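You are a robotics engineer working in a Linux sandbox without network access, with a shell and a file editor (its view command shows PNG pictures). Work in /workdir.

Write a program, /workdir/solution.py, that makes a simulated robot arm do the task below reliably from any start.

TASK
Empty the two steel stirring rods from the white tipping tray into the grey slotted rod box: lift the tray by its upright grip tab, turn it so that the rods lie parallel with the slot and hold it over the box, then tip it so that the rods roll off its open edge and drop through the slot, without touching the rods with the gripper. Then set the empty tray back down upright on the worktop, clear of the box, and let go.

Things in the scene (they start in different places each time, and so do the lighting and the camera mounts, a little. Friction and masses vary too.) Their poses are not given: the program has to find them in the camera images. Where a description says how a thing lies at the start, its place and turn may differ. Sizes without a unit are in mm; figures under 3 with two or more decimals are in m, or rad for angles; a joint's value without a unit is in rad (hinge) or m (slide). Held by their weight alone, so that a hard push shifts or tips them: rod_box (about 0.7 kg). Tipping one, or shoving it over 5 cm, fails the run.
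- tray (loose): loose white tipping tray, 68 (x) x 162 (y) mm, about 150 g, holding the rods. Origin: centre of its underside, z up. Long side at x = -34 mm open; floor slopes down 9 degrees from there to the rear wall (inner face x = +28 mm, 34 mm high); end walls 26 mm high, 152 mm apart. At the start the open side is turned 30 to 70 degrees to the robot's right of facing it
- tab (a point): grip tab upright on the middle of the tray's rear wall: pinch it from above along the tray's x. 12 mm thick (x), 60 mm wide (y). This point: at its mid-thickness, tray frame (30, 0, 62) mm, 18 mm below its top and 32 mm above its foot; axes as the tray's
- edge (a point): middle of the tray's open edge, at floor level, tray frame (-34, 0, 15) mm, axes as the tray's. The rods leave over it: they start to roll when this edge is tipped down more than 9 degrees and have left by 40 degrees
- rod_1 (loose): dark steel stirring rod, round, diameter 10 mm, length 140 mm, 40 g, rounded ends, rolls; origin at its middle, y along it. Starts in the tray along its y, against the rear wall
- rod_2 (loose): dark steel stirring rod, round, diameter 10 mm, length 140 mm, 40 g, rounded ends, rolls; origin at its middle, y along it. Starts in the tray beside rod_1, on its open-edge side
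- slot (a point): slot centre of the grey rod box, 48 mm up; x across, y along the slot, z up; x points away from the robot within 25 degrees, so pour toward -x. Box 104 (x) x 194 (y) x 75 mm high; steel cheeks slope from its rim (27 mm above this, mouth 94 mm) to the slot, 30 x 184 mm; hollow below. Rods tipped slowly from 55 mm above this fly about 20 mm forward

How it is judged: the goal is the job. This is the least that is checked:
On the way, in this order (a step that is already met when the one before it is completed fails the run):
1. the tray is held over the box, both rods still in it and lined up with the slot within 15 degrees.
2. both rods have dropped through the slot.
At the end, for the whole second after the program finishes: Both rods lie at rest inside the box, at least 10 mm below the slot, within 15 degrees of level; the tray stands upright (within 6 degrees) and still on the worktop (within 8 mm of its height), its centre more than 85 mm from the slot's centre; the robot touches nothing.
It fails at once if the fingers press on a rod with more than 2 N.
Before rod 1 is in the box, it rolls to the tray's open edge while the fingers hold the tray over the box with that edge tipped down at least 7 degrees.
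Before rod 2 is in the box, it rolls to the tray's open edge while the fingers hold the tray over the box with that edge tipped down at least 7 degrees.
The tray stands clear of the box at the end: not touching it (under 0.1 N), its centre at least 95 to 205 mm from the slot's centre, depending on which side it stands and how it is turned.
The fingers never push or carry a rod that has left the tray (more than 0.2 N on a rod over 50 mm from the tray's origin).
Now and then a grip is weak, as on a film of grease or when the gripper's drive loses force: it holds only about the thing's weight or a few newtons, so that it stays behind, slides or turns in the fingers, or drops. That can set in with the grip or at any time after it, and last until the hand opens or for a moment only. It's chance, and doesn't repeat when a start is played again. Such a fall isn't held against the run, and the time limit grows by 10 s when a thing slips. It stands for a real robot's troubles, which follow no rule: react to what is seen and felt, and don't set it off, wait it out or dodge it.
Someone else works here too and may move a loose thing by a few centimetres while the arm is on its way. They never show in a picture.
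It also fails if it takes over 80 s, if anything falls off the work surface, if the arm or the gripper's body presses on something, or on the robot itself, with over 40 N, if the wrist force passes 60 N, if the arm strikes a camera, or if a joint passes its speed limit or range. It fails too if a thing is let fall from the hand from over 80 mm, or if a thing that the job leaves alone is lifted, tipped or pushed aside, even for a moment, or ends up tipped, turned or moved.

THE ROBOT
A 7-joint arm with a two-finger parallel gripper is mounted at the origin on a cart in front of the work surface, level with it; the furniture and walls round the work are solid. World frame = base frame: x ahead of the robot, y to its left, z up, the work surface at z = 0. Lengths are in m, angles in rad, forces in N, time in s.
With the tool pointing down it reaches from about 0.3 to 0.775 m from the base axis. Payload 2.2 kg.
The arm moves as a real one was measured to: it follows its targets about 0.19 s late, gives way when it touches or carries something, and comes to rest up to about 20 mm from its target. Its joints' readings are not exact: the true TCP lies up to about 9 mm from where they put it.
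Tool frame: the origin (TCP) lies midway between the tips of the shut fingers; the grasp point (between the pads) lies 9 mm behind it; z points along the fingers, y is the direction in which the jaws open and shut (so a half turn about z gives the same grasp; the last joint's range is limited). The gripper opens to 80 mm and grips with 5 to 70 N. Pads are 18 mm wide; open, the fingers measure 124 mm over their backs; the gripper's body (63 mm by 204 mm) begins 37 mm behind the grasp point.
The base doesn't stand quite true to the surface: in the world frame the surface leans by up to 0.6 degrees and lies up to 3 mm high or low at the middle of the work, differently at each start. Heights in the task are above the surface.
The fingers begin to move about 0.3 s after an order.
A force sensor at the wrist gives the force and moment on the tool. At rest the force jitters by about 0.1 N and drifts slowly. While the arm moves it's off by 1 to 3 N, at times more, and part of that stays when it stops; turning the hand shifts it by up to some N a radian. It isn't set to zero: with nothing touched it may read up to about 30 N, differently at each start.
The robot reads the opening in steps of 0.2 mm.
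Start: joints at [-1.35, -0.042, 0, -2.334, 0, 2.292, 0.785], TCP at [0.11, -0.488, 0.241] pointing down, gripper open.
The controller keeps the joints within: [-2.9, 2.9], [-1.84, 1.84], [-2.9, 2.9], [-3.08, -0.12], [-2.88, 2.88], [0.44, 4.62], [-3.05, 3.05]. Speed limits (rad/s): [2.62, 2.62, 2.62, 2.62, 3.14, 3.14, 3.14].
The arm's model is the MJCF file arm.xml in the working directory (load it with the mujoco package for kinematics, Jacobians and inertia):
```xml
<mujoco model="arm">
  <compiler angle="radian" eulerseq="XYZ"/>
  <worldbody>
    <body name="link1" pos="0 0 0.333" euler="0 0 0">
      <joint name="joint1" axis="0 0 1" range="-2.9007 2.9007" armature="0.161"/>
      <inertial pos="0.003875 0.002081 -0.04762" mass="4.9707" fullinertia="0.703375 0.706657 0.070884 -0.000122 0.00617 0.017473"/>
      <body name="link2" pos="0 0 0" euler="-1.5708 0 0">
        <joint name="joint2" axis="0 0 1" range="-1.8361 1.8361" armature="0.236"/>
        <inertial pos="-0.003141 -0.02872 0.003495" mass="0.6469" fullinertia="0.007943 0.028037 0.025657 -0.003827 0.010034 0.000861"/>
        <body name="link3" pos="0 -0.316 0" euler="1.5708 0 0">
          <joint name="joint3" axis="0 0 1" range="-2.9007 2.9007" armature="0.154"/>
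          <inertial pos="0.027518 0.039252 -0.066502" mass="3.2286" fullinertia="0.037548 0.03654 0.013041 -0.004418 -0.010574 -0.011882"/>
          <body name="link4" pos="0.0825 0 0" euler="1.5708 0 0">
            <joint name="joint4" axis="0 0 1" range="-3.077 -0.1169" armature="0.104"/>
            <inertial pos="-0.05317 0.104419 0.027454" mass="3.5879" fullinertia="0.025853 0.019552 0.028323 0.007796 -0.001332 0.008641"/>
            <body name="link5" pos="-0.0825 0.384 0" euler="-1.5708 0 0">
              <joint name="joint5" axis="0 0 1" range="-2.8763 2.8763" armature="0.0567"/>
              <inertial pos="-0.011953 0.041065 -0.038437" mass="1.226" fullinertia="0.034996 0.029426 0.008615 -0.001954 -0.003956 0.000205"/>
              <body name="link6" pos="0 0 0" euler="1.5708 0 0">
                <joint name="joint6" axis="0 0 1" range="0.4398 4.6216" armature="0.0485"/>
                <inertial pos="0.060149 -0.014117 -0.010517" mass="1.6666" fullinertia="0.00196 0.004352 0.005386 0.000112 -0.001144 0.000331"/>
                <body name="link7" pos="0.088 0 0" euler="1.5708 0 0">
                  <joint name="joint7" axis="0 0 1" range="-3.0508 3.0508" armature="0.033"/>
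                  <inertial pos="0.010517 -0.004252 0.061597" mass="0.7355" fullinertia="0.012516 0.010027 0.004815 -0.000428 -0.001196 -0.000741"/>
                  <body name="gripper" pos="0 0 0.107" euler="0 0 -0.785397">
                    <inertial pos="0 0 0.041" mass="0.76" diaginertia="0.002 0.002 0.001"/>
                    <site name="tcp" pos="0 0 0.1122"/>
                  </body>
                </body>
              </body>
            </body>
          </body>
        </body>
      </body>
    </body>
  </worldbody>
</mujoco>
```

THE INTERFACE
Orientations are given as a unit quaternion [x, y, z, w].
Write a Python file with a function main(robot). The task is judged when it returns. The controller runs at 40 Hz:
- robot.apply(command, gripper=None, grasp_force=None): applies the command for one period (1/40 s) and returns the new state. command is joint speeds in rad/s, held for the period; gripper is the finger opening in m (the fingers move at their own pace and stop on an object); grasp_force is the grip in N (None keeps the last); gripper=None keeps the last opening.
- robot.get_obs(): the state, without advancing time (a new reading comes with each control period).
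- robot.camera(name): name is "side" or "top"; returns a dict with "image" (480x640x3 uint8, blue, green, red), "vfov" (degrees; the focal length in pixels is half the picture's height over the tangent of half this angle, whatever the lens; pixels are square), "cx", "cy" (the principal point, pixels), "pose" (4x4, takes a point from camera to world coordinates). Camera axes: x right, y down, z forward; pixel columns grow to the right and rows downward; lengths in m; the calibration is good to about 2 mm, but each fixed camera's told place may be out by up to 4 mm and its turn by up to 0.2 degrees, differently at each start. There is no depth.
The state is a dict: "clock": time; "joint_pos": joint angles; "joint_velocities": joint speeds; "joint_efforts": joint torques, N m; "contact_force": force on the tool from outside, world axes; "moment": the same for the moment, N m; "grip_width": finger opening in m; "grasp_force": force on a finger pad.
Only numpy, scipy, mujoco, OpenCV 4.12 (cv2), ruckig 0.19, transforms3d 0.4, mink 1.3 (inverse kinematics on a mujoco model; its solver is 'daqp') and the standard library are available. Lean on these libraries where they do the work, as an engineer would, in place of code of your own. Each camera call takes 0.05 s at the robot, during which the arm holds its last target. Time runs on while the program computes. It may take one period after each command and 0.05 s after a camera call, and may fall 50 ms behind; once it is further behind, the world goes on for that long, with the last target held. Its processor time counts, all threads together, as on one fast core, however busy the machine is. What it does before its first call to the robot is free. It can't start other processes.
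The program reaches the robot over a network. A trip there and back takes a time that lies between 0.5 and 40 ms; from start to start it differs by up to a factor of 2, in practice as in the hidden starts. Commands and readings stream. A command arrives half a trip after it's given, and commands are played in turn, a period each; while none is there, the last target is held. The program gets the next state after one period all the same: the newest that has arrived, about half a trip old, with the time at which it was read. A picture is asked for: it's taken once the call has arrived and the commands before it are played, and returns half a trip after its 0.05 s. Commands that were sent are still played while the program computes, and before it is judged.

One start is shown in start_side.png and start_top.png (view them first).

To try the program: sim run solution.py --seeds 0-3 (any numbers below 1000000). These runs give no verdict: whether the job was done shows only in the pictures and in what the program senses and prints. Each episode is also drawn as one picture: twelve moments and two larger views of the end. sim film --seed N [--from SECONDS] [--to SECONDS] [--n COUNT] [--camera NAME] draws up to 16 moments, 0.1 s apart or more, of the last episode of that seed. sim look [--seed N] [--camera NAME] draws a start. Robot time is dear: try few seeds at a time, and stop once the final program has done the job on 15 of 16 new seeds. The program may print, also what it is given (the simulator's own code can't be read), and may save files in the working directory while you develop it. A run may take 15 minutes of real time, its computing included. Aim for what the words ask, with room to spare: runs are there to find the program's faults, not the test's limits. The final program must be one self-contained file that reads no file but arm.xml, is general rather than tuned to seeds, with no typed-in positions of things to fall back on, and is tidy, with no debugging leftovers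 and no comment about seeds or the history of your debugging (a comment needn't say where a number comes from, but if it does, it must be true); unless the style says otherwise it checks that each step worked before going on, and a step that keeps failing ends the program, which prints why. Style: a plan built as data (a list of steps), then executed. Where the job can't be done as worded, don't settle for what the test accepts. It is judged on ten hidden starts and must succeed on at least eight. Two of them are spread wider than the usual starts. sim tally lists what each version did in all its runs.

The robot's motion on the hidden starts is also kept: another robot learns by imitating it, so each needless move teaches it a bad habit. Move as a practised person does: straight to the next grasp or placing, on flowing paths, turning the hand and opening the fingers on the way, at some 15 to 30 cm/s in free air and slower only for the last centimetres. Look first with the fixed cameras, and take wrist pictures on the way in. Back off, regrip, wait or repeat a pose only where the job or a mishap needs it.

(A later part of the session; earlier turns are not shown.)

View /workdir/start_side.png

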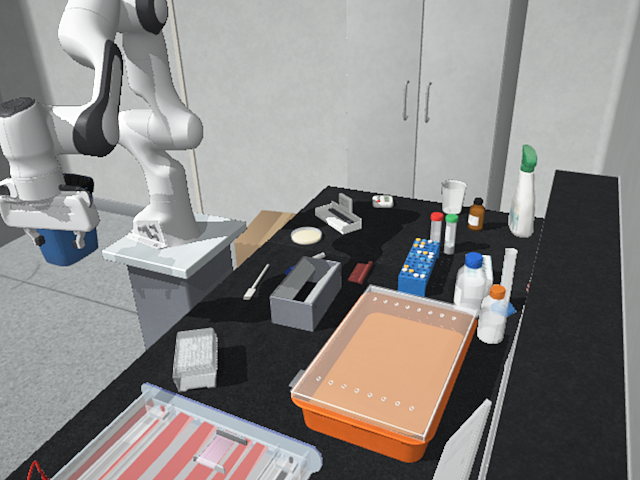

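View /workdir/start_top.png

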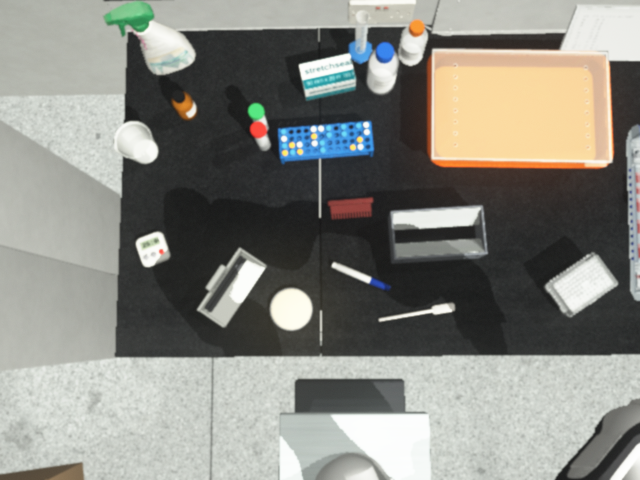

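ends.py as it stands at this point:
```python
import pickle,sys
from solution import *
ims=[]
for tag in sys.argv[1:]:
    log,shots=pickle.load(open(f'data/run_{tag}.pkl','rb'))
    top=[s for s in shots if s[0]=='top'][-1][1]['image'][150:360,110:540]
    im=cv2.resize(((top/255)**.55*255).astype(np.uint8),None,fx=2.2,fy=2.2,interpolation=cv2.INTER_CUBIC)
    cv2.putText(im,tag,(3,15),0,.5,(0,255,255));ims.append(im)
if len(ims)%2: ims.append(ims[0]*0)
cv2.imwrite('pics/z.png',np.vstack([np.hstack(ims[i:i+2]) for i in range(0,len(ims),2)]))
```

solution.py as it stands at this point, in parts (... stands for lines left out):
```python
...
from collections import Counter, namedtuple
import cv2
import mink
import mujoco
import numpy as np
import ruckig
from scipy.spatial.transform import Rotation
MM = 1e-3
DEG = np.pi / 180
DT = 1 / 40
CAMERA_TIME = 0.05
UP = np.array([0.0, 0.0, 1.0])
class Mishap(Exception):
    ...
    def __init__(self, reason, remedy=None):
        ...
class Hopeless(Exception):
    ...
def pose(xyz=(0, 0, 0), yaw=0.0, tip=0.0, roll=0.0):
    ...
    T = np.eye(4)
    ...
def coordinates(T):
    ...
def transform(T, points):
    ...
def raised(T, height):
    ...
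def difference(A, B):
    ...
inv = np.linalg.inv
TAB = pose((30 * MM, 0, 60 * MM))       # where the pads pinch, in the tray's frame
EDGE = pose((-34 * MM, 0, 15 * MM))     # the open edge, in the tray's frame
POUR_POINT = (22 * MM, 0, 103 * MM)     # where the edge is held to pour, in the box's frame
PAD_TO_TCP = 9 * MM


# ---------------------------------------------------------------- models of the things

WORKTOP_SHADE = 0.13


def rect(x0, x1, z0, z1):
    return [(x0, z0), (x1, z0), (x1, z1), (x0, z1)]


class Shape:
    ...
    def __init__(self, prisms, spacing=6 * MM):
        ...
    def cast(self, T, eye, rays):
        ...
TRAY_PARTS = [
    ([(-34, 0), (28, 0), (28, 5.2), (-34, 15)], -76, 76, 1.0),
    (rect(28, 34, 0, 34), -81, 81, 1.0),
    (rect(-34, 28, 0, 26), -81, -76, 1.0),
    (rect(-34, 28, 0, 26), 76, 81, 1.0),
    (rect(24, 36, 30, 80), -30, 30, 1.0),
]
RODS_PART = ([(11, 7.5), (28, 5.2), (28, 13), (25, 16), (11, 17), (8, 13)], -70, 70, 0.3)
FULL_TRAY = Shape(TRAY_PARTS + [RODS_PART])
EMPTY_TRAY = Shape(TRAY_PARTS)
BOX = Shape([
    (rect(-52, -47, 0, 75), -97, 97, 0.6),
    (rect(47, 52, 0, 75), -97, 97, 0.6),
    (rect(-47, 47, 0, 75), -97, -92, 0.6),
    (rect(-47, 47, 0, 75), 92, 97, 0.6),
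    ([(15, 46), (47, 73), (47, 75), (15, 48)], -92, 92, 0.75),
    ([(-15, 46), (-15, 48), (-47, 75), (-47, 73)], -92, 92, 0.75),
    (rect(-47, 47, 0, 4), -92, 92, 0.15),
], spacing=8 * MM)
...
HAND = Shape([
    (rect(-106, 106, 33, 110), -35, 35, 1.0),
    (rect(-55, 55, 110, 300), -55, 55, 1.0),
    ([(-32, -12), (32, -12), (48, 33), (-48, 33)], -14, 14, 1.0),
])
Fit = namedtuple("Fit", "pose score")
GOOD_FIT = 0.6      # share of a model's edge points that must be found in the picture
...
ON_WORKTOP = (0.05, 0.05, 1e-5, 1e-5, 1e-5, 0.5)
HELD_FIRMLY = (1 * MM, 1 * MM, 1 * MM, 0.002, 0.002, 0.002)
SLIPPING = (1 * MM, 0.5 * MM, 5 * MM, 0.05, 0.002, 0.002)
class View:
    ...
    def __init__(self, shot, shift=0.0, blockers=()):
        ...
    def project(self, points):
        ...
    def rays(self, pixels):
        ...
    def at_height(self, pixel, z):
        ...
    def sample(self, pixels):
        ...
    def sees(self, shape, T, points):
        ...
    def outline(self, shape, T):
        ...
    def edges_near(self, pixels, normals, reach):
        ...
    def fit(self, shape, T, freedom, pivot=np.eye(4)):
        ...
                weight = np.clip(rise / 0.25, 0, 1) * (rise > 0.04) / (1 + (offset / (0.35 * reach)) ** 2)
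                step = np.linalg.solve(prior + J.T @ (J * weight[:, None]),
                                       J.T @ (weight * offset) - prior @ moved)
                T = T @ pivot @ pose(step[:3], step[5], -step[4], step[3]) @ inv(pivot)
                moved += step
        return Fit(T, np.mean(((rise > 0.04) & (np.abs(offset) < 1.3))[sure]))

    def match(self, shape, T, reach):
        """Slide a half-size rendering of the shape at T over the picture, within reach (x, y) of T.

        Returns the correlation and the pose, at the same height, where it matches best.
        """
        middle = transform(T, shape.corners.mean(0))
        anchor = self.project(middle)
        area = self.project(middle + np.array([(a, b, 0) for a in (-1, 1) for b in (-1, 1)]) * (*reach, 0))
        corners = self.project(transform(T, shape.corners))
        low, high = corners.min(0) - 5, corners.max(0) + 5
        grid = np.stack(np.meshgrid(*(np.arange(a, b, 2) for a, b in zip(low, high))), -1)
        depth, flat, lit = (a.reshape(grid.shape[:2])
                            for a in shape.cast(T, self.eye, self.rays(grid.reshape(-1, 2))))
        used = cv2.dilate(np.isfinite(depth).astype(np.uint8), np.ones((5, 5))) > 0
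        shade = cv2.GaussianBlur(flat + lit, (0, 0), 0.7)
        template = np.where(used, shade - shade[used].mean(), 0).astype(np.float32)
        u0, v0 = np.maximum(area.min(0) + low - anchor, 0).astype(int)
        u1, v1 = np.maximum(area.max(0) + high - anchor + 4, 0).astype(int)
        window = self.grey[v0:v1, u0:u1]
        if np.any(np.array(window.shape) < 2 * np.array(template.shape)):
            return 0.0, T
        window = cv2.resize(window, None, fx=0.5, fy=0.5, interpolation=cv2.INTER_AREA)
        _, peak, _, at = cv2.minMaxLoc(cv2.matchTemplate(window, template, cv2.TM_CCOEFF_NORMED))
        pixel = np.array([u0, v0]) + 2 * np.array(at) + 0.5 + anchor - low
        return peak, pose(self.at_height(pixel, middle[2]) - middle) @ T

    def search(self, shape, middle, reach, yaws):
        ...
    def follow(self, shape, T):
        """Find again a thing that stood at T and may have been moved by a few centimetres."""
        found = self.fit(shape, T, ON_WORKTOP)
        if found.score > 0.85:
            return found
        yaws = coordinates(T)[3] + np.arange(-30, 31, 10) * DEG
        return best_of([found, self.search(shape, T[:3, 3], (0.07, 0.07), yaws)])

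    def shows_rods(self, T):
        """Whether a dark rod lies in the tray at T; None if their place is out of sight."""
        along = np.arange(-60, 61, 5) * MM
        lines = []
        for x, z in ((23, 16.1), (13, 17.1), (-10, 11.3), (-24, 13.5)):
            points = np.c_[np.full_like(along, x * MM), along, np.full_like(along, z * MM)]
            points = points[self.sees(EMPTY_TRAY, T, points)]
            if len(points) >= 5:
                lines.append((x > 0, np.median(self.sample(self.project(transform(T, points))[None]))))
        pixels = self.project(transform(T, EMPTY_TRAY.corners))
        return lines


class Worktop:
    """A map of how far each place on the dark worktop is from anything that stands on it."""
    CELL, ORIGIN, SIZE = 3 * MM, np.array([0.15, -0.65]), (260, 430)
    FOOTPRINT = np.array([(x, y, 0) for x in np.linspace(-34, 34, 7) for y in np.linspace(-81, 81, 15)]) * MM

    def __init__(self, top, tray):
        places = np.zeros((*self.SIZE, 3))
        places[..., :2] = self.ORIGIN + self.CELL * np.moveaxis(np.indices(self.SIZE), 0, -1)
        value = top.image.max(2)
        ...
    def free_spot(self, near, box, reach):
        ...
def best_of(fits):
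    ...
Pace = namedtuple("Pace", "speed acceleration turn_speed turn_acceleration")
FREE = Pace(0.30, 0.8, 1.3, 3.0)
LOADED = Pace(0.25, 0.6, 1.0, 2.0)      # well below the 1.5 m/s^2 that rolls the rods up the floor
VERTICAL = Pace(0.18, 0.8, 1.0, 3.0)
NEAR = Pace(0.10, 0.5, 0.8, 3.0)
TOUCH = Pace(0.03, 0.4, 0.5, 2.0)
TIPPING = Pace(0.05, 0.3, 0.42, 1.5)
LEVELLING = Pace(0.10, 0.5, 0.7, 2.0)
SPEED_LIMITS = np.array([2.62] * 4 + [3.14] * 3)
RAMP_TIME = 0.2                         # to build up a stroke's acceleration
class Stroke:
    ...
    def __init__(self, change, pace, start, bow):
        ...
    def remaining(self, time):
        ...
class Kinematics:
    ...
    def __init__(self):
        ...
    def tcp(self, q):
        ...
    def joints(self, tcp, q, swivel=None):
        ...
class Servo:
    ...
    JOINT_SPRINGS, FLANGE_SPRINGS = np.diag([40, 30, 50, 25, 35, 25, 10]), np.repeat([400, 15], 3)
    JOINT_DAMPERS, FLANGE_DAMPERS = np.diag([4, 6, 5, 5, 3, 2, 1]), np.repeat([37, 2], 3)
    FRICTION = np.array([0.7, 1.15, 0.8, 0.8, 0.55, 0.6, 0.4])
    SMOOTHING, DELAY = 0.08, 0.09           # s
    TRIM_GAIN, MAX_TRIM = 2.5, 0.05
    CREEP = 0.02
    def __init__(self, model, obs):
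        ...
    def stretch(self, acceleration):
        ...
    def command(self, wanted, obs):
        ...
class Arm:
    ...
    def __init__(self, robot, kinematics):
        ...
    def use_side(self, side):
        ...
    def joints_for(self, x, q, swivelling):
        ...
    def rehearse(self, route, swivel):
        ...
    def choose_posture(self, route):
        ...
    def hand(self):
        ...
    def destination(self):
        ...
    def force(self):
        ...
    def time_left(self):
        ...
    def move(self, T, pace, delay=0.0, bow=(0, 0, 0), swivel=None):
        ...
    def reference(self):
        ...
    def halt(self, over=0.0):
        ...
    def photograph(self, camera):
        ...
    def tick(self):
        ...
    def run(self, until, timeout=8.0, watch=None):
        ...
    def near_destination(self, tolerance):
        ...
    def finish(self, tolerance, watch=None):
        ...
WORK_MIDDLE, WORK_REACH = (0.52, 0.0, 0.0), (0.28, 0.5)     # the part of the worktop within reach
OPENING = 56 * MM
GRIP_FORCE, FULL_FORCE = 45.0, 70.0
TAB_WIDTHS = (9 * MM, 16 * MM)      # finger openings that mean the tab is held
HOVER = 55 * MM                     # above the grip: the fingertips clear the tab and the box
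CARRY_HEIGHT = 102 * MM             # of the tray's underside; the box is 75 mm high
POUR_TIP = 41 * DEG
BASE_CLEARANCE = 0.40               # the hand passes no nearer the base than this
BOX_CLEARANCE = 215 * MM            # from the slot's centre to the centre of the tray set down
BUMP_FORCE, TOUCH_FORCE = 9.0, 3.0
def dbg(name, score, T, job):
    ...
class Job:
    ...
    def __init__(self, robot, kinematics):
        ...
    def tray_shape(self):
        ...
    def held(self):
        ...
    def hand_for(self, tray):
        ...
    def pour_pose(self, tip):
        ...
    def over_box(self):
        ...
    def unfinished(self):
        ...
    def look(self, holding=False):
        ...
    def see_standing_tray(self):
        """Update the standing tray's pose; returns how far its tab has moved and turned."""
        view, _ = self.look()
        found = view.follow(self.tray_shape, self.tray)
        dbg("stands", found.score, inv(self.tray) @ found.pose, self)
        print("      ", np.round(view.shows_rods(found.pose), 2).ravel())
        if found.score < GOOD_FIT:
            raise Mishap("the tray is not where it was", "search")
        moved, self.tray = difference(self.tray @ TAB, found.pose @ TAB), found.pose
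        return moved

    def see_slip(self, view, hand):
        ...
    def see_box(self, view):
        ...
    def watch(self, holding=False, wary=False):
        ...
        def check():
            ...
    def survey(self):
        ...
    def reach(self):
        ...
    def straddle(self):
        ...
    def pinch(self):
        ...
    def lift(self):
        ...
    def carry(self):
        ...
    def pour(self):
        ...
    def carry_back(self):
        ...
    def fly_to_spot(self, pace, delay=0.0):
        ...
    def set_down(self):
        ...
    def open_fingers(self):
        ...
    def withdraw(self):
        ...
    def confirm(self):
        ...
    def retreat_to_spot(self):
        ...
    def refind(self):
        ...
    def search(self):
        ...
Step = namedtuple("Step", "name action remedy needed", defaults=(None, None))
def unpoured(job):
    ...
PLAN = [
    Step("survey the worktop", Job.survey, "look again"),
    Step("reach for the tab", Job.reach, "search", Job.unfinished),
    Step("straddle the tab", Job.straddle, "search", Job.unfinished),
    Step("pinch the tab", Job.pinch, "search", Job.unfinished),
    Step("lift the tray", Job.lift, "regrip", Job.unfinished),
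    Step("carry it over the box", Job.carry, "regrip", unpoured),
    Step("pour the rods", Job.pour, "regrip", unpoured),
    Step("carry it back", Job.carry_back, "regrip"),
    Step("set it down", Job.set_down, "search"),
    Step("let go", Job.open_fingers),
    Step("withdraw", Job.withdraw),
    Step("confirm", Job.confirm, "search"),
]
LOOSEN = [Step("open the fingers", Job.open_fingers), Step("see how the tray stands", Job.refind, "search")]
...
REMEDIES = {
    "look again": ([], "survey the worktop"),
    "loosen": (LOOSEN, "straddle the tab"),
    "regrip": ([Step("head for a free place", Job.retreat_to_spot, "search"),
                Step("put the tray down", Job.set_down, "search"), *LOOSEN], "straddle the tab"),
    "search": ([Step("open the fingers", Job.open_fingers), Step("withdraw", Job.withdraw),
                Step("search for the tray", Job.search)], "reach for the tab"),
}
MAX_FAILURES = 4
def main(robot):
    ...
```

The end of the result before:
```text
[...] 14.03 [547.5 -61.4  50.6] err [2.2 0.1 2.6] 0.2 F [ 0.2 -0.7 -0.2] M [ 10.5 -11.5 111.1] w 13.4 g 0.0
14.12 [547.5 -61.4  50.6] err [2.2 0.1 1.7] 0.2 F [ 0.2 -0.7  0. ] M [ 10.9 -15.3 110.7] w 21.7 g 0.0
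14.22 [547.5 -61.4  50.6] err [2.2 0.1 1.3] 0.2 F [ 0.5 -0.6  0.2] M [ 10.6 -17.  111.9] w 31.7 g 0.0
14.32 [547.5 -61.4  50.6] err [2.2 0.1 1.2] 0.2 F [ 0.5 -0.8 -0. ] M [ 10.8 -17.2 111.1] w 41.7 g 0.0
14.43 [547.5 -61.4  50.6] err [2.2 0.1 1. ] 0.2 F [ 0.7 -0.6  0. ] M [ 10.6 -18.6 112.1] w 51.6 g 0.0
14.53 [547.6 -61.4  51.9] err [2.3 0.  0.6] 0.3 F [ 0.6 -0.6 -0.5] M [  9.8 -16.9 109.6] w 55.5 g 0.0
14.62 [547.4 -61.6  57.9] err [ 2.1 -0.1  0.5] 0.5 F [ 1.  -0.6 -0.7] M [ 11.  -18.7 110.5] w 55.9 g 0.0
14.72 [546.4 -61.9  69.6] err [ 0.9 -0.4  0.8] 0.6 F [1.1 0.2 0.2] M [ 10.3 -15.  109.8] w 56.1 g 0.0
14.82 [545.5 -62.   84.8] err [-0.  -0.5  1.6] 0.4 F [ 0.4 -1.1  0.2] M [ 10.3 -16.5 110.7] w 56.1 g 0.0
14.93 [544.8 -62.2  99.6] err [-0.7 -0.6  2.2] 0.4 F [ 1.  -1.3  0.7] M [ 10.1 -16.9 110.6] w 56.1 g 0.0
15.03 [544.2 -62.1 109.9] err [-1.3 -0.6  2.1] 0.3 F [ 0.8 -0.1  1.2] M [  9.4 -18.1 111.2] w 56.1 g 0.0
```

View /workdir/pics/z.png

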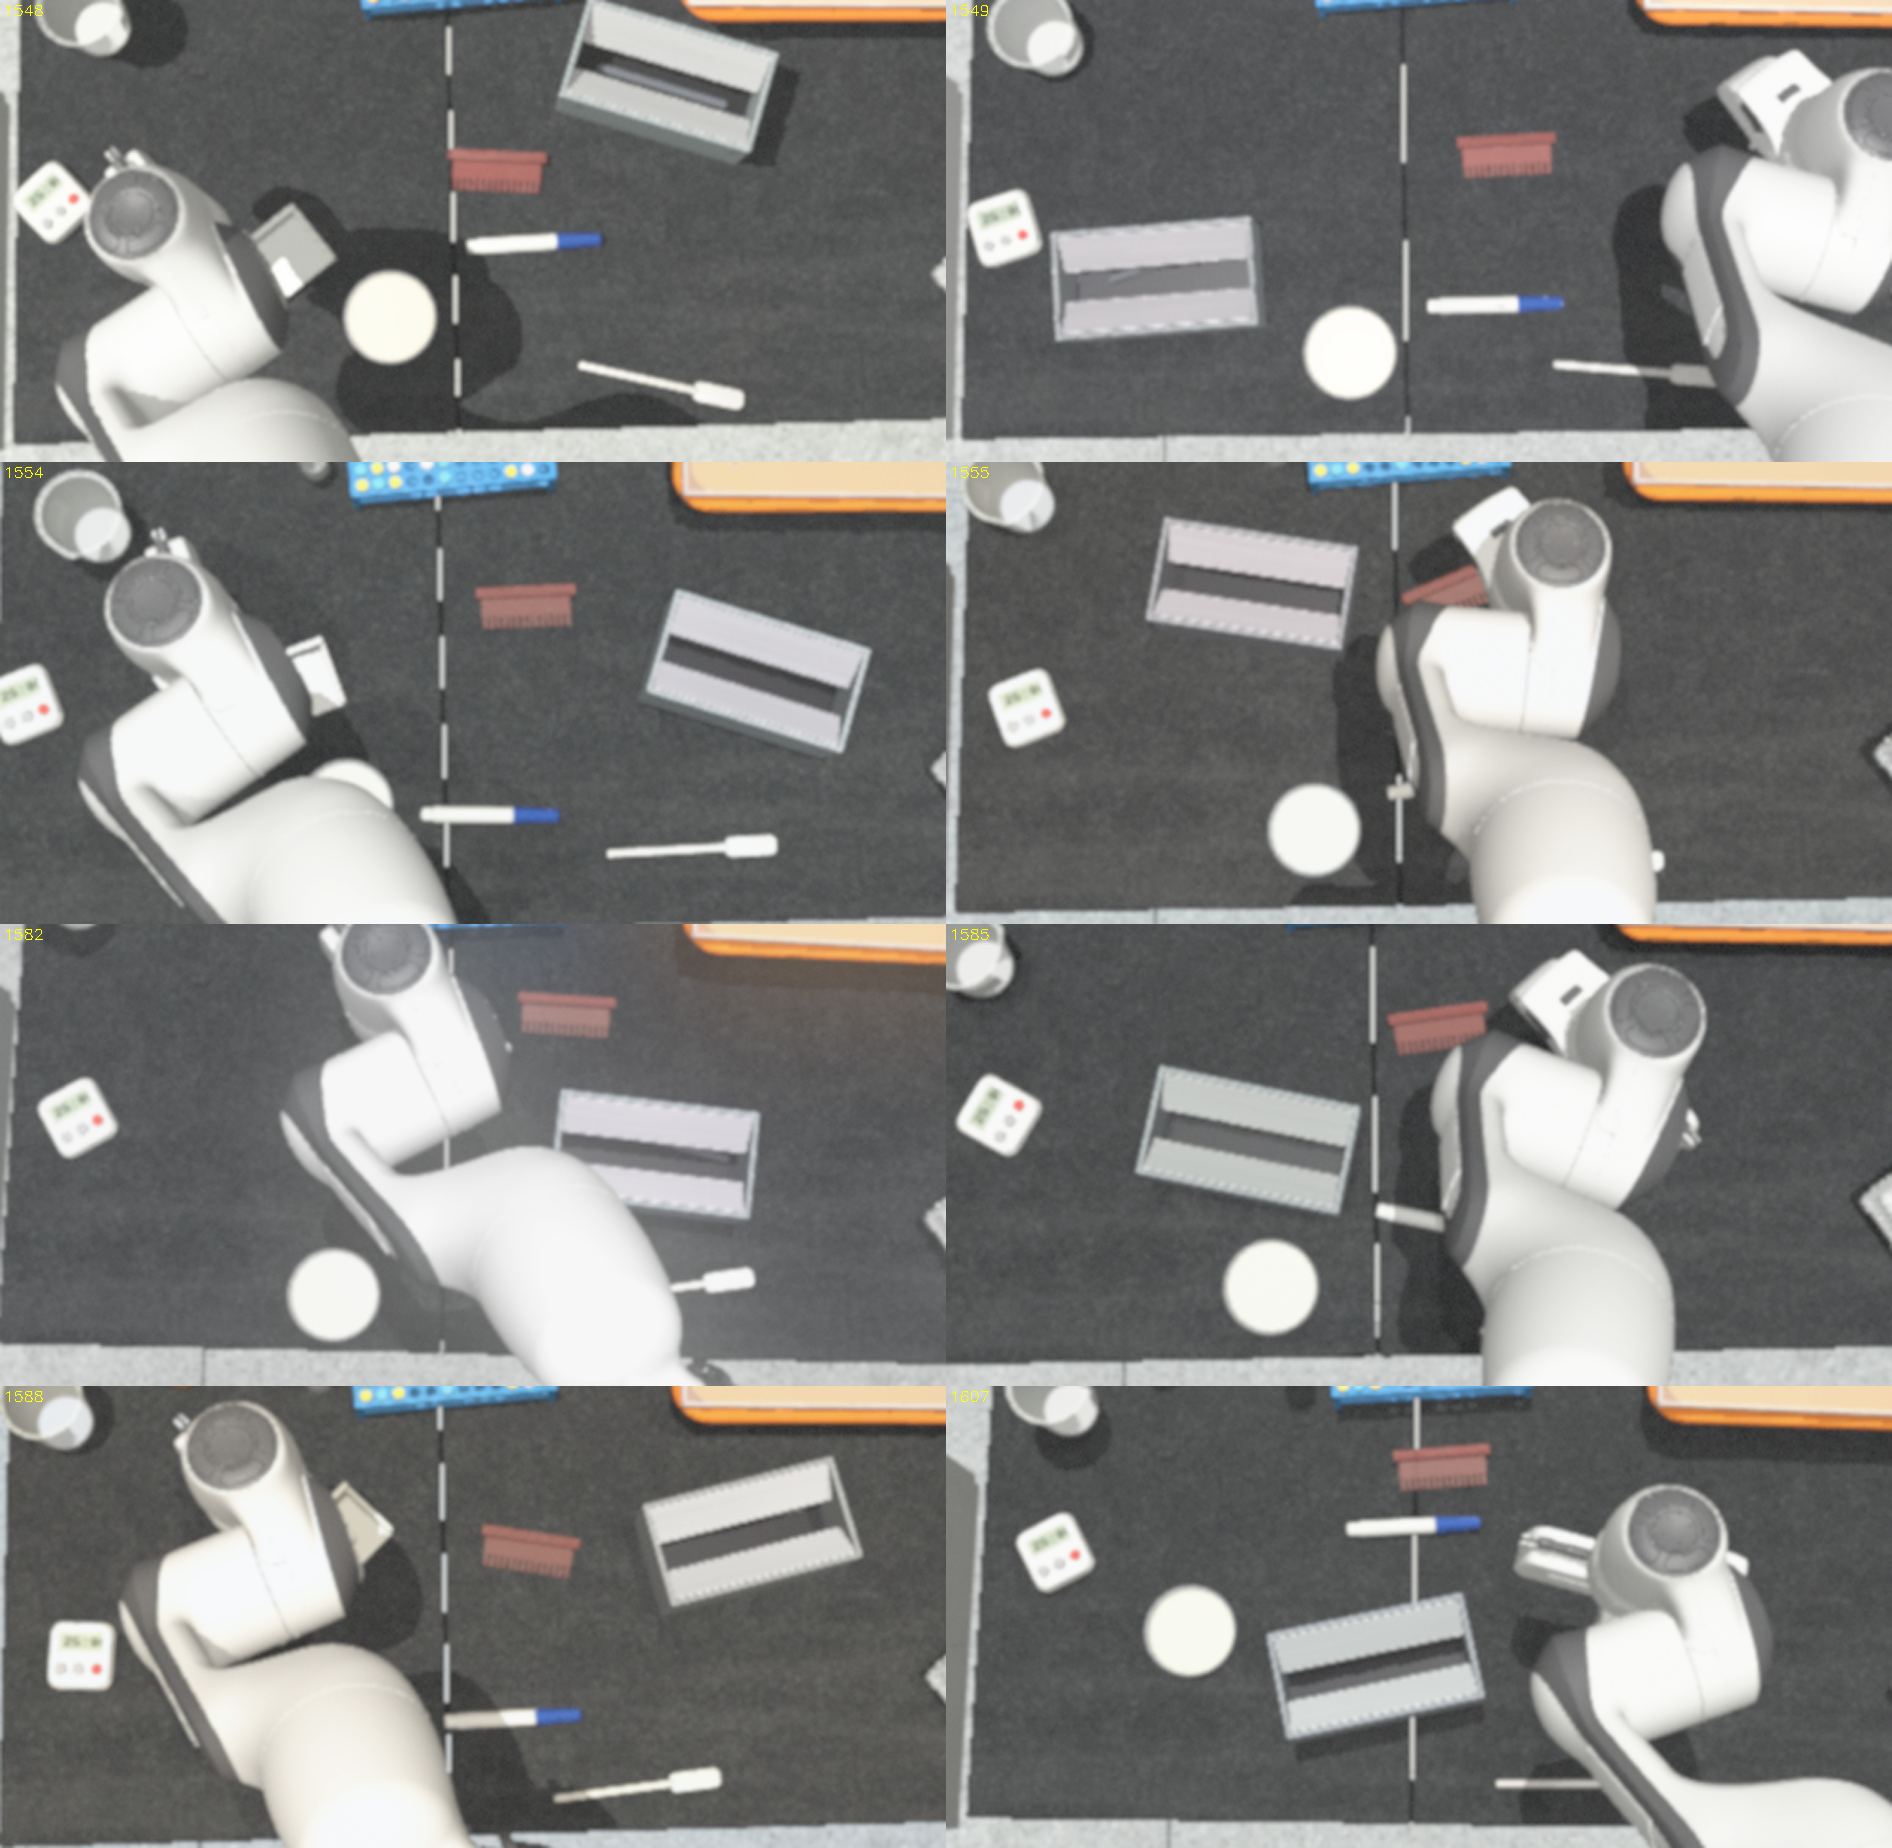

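```bash
cd /workdir; python -c "
import cv2;im=cv2.imread('pics/part_0_7.png');print(im.shape)
h,w=im.shape[0]//4,im.shape[1]//4
t=[cv2.resize(im[r*h:(r+1)*h,c*w:(c+1)*w][int(h*.33):int(h*.55),int(w*.45):int(w*.65)],(480,400),interpolation=cv2.INTER_CUBIC) for r in range(4) for c in range(4)]
import numpy as np
cv2.imwrite('pics/z.png',np.vstack([np.hstack(t[i:i+4]) for i in range(0,16,4)]))"
```

View /workdir/pics/z.png

```text
(900, 1200, 3)
```

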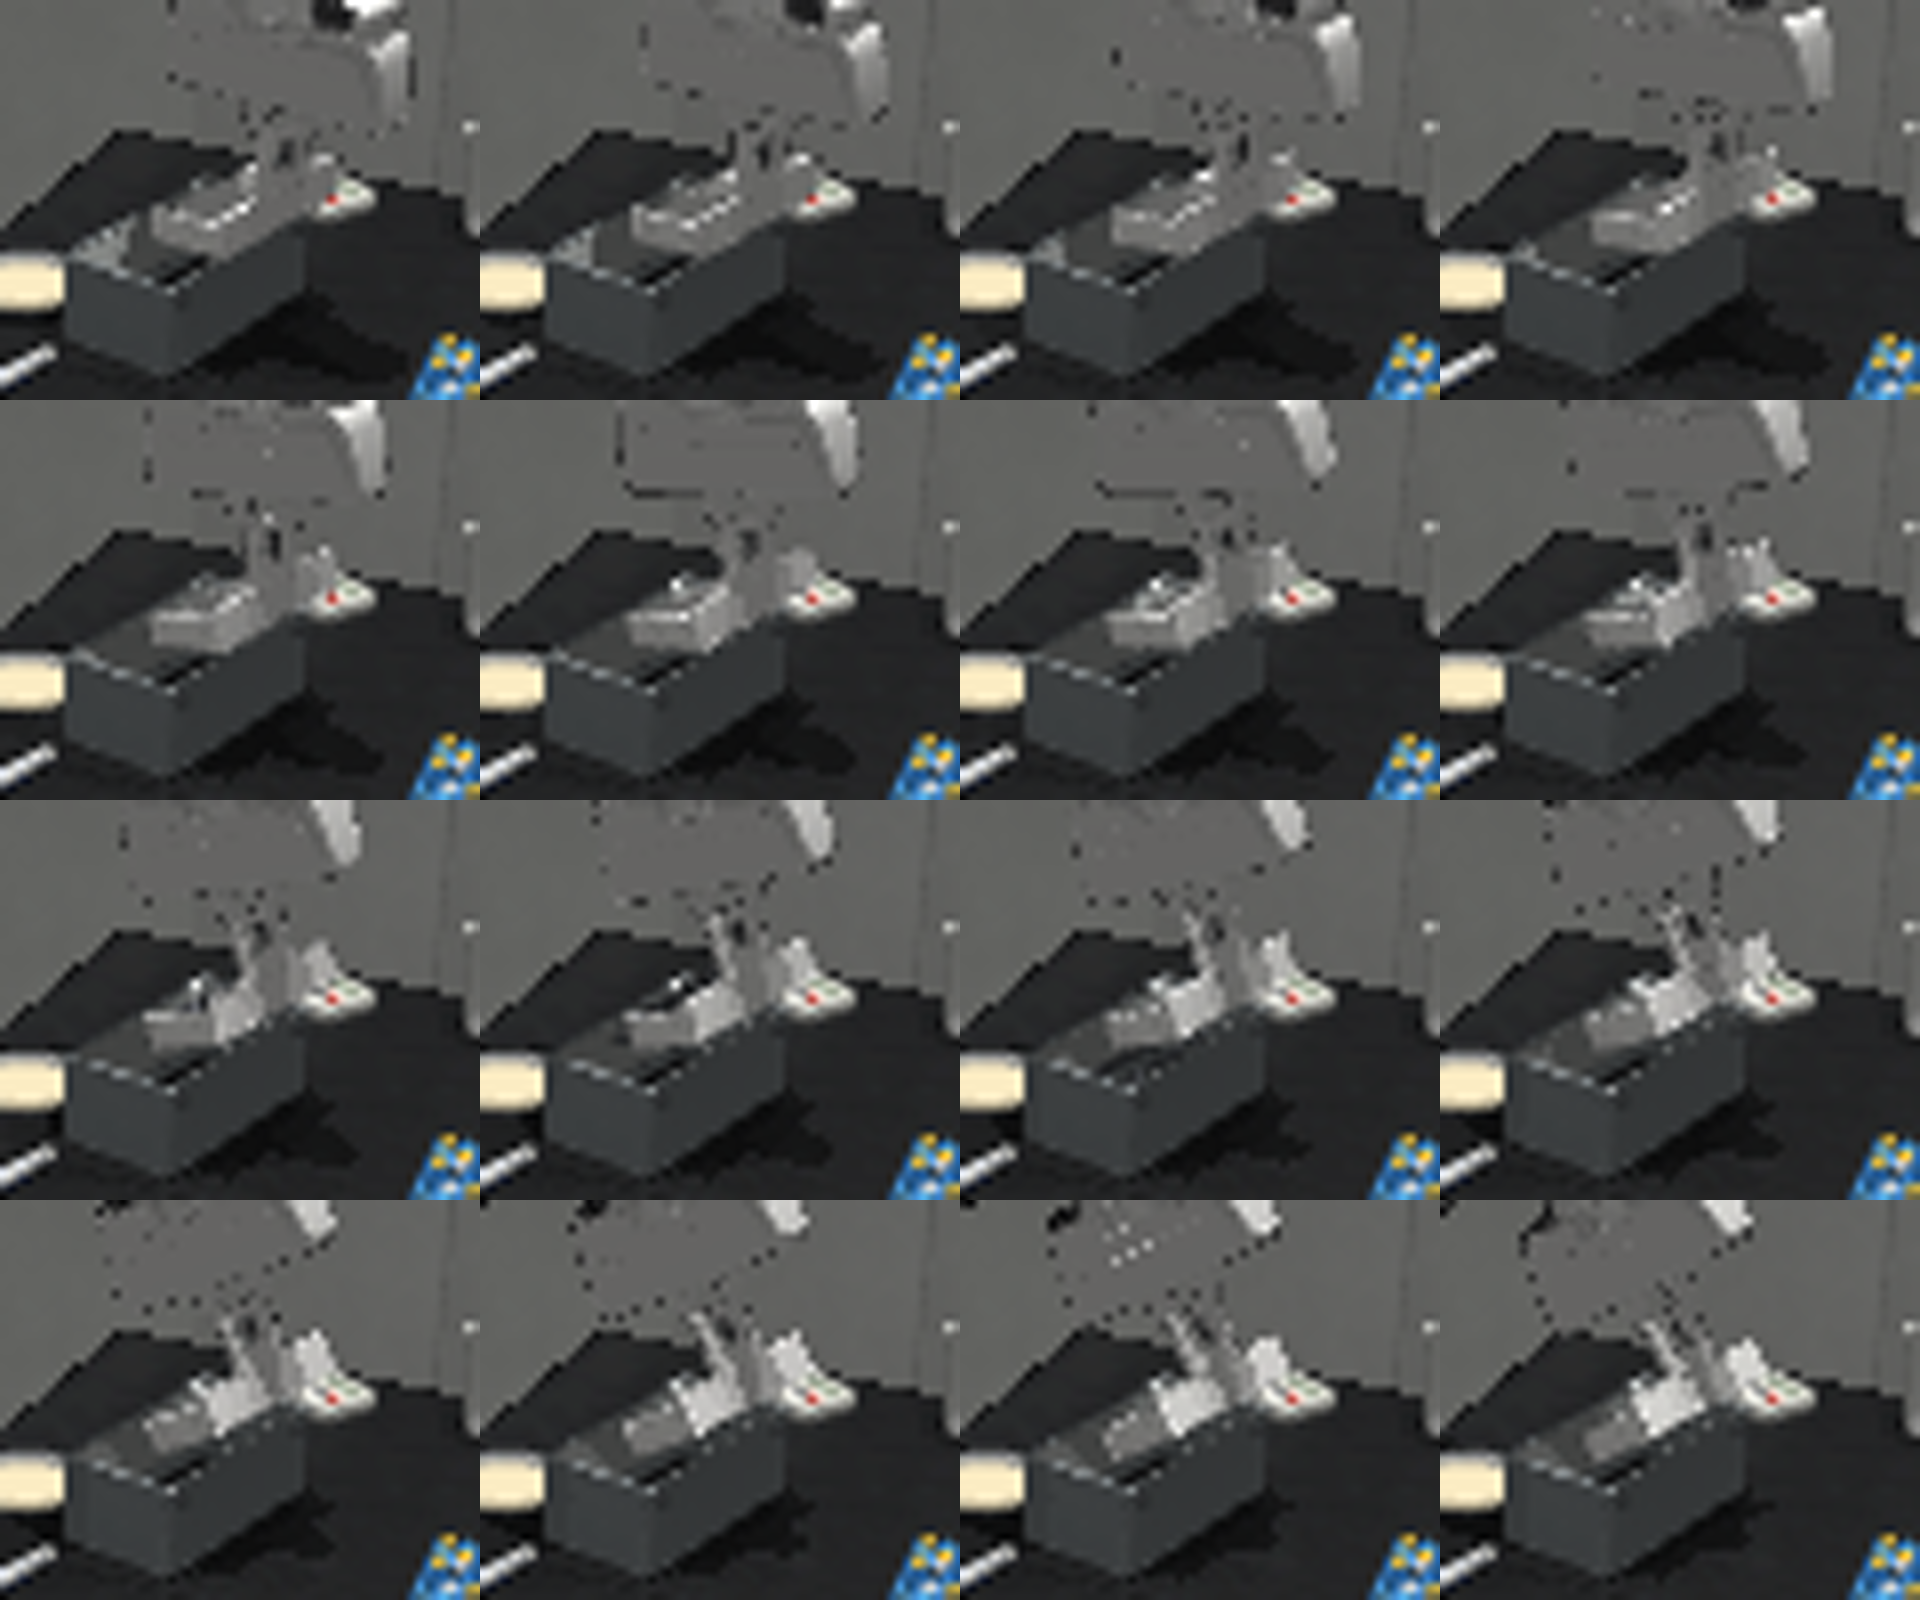

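```bash
cd /workdir; python - <<'E'
s=open('/workdir/solution.py').read()
def rep(a,b):
    global s
    assert s.count(a)==1,(a,s.count(a)); s=s.replace(a,b)
a=s.index("    def shows_rods");b=s.index("class Worktop")
s=s[:a]+'''    def shows_rods(self, T):
        """Whether a rod lies in the tray at T, darker than the tray's shaded faces; None if hidden."""
        grid = self.pixels_round(FULL_TRAY, T, 1)
        rays = self.rays(grid.reshape(-1, 2))
        depth, flat, _ = FULL_TRAY.cast(T, self.eye, rays)
        for shape, at in self.blockers:
            if shape in (HAND, BOX):
                flat[shape.cast(at, self.eye, rays)[0] < depth] = 0
        flat, grey = flat.reshape(grid.shape[:2]), self.sample(grid)
        rods = grey[flat == ROD_SHADE]
        walls = grey[cv2.erode((flat == 1).astype(np.uint8), np.ones((3, 3))) > 0]
        if min(len(rods), len(walls)) < 40:
            return None
        return np.percentile(rods, 25) / np.percentile(walls, 25)


'''+s[b:]
rep('''        corners = self.project(transform(T, shape.corners))
        low, high = corners.min(0) - 5, corners.max(0) + 5
        grid = np.stack(np.meshgrid(*(np.arange(a, b, 2) for a, b in zip(low, high))), -1)
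''','''        grid = self.pixels_round(shape, T, 2)
        low, high = grid[0, 0], grid[-1, -1] + 2
''')
rep('''    def match(self''','''    def pixels_round(self, shape, T, step):
        """A grid of pixels that covers the shape at T with a small margin."""
        corners = self.project(transform(T, shape.corners))
        spans = zip(corners.min(0) - 5, corners.max(0) + 5)
        return np.stack(np.meshgrid(*(np.arange(a, b, step) for a, b in spans)), -1)

    def match(self''')
rep("WORKTOP_SHADE = 0.13","WORKTOP_SHADE, ROD_SHADE = 0.13, 0.3")
rep("-70, 70, 0.3)","-70, 70, ROD_SHADE)")
rep('np.round(view.shows_rods(found.pose), 2).ravel())','view.shows_rods(found.pose))')
open('/workdir/solution.py','w').write(s)
E
cat > off.py <<'E'
import pickle,sys,time
from solution import *
np.set_printoptions(precision=2,suppress=True,linewidth=200)
rng=np.random.default_rng(0);cv2.setNumThreads(1)
for tag in sys.argv[1:]:
    log,shots=pickle.load(open(f'data/run_{tag}.pkl','rb'))
    top=View(shots[0][1]);side=View(shots[1][1])
    tray=top.search(FULL_TRAY, WORK_MIDDLE, WORK_REACH, np.arange(0, 101, 8) * DEG).pose
    box=top.search(BOX, WORK_MIDDLE, WORK_REACH, np.arange(-48, 49, 8) * DEG).pose
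    shift=(tray-side.follow(FULL_TRAY,tray).pose)[:3,3]
    out=[]
    for k,(n,r,o,hand,i) in enumerate(shots[2:-2]):
        held=o['grip_width']<.02
        over=np.linalg.norm((hand-box)[:2,3])<.1
        if over: sh,T=BOX,box;bl=[(HAND,hand@TAB),(FULL_TRAY,hand)]
        elif held and hand[2,3]>.015: continue
        else: sh,T=(FULL_TRAY if k<4 else EMPTY_TRAY),tray;bl=[(HAND,hand@TAB),(BOX,box)]
        v=View(r,shift,bl);ref=v.follow(sh,T);errs=[];sc=[];t=time.process_time()
        for _ in range(12):
            a=rng.uniform(0,6.3);d=rng.uniform(.012,.05)
            f=v.follow(sh,ref.pose@pose((d*np.cos(a),d*np.sin(a),0),rng.uniform(-.25,.25)));errs.append(difference(f.pose,ref.pose)[0]*1e3);sc.append(f.score)
        errs=np.array(errs)
        out.append('%s %.2f e%.0f%s %s %dms'%('BOX' if over else 'T',ref.score,errs.max(),np.array(sc)[errs>6] if errs.max()>6 else '', '' if over else 'r%.2f'%v.shows_rods(ref.pose),(time.process_time()-t)/12*1e3))
    print(tag,' | '.join(out))
E
OMP_NUM_THREADS=1 python off.py 1548 1549 1554 1555 1582 1585 1588 1607
```

```text
1548 T 0.87 e1 r0.30 15ms | T 0.92 e1 r0.33 14ms | T 0.90 e1 r0.34 14ms | BOX 0.73 e0  20ms | BOX 0.74 e0  19ms | T 0.88 e1 r0.82 12ms
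1549 T 0.96 e0 r0.35 17ms | T 0.98 e1 r0.35 17ms | T 1.00 e0 r0.35 16ms | BOX 0.89 e78[0.33 0.31]  10ms | BOX 0.90 e106[0.39 0.58 0.31 0.32 0.32 0.3  0.31 0.34]  12ms | T 1.00 e0 r0.99 13ms
1554 T 1.00 e0 r0.38 16ms | T 0.99 e0 r0.35 16ms | T 1.00 e0 r0.36 11ms | BOX 0.98 e1  13ms | T 1.00 e0 r0.99 14ms
1555 T 0.94 e0 r0.35 12ms | T 0.94 e1 r0.36 16ms | T 0.93 e35[0.86] r0.36 13ms | BOX 0.87 e0  14ms | T 1.00 e0 r1.12 13ms
1582 T 0.94 e0 r0.36 13ms | T 0.92 e0 r0.31 13ms | T 0.94 e0 r0.31 16ms | BOX 0.96 e0  16ms | T 0.90 e1 r0.93 13ms
1585 T 0.93 e0 r0.33 17ms | T 0.88 e0 r0.33 13ms | T 0.90 e0 r0.33 16ms | BOX 0.92 e1  3ms | T 0.89 e0 r1.00 15ms
1588 T 0.97 e1 r0.51 12ms | T 0.98 e1 r0.46 13ms | T 0.97 e1 r0.45 13ms | BOX 0.96 e0  18ms | T 0.99 e0 r0.99 15ms
1607 T 1.00 e0 r0.54 19ms | T 1.00 e0 r0.50 19ms | T 1.00 e0 r0.50 17ms | BOX 0.99 e0  17ms | BOX 1.00 e0  11ms | T 1.00 e1 r1.00 14ms
```

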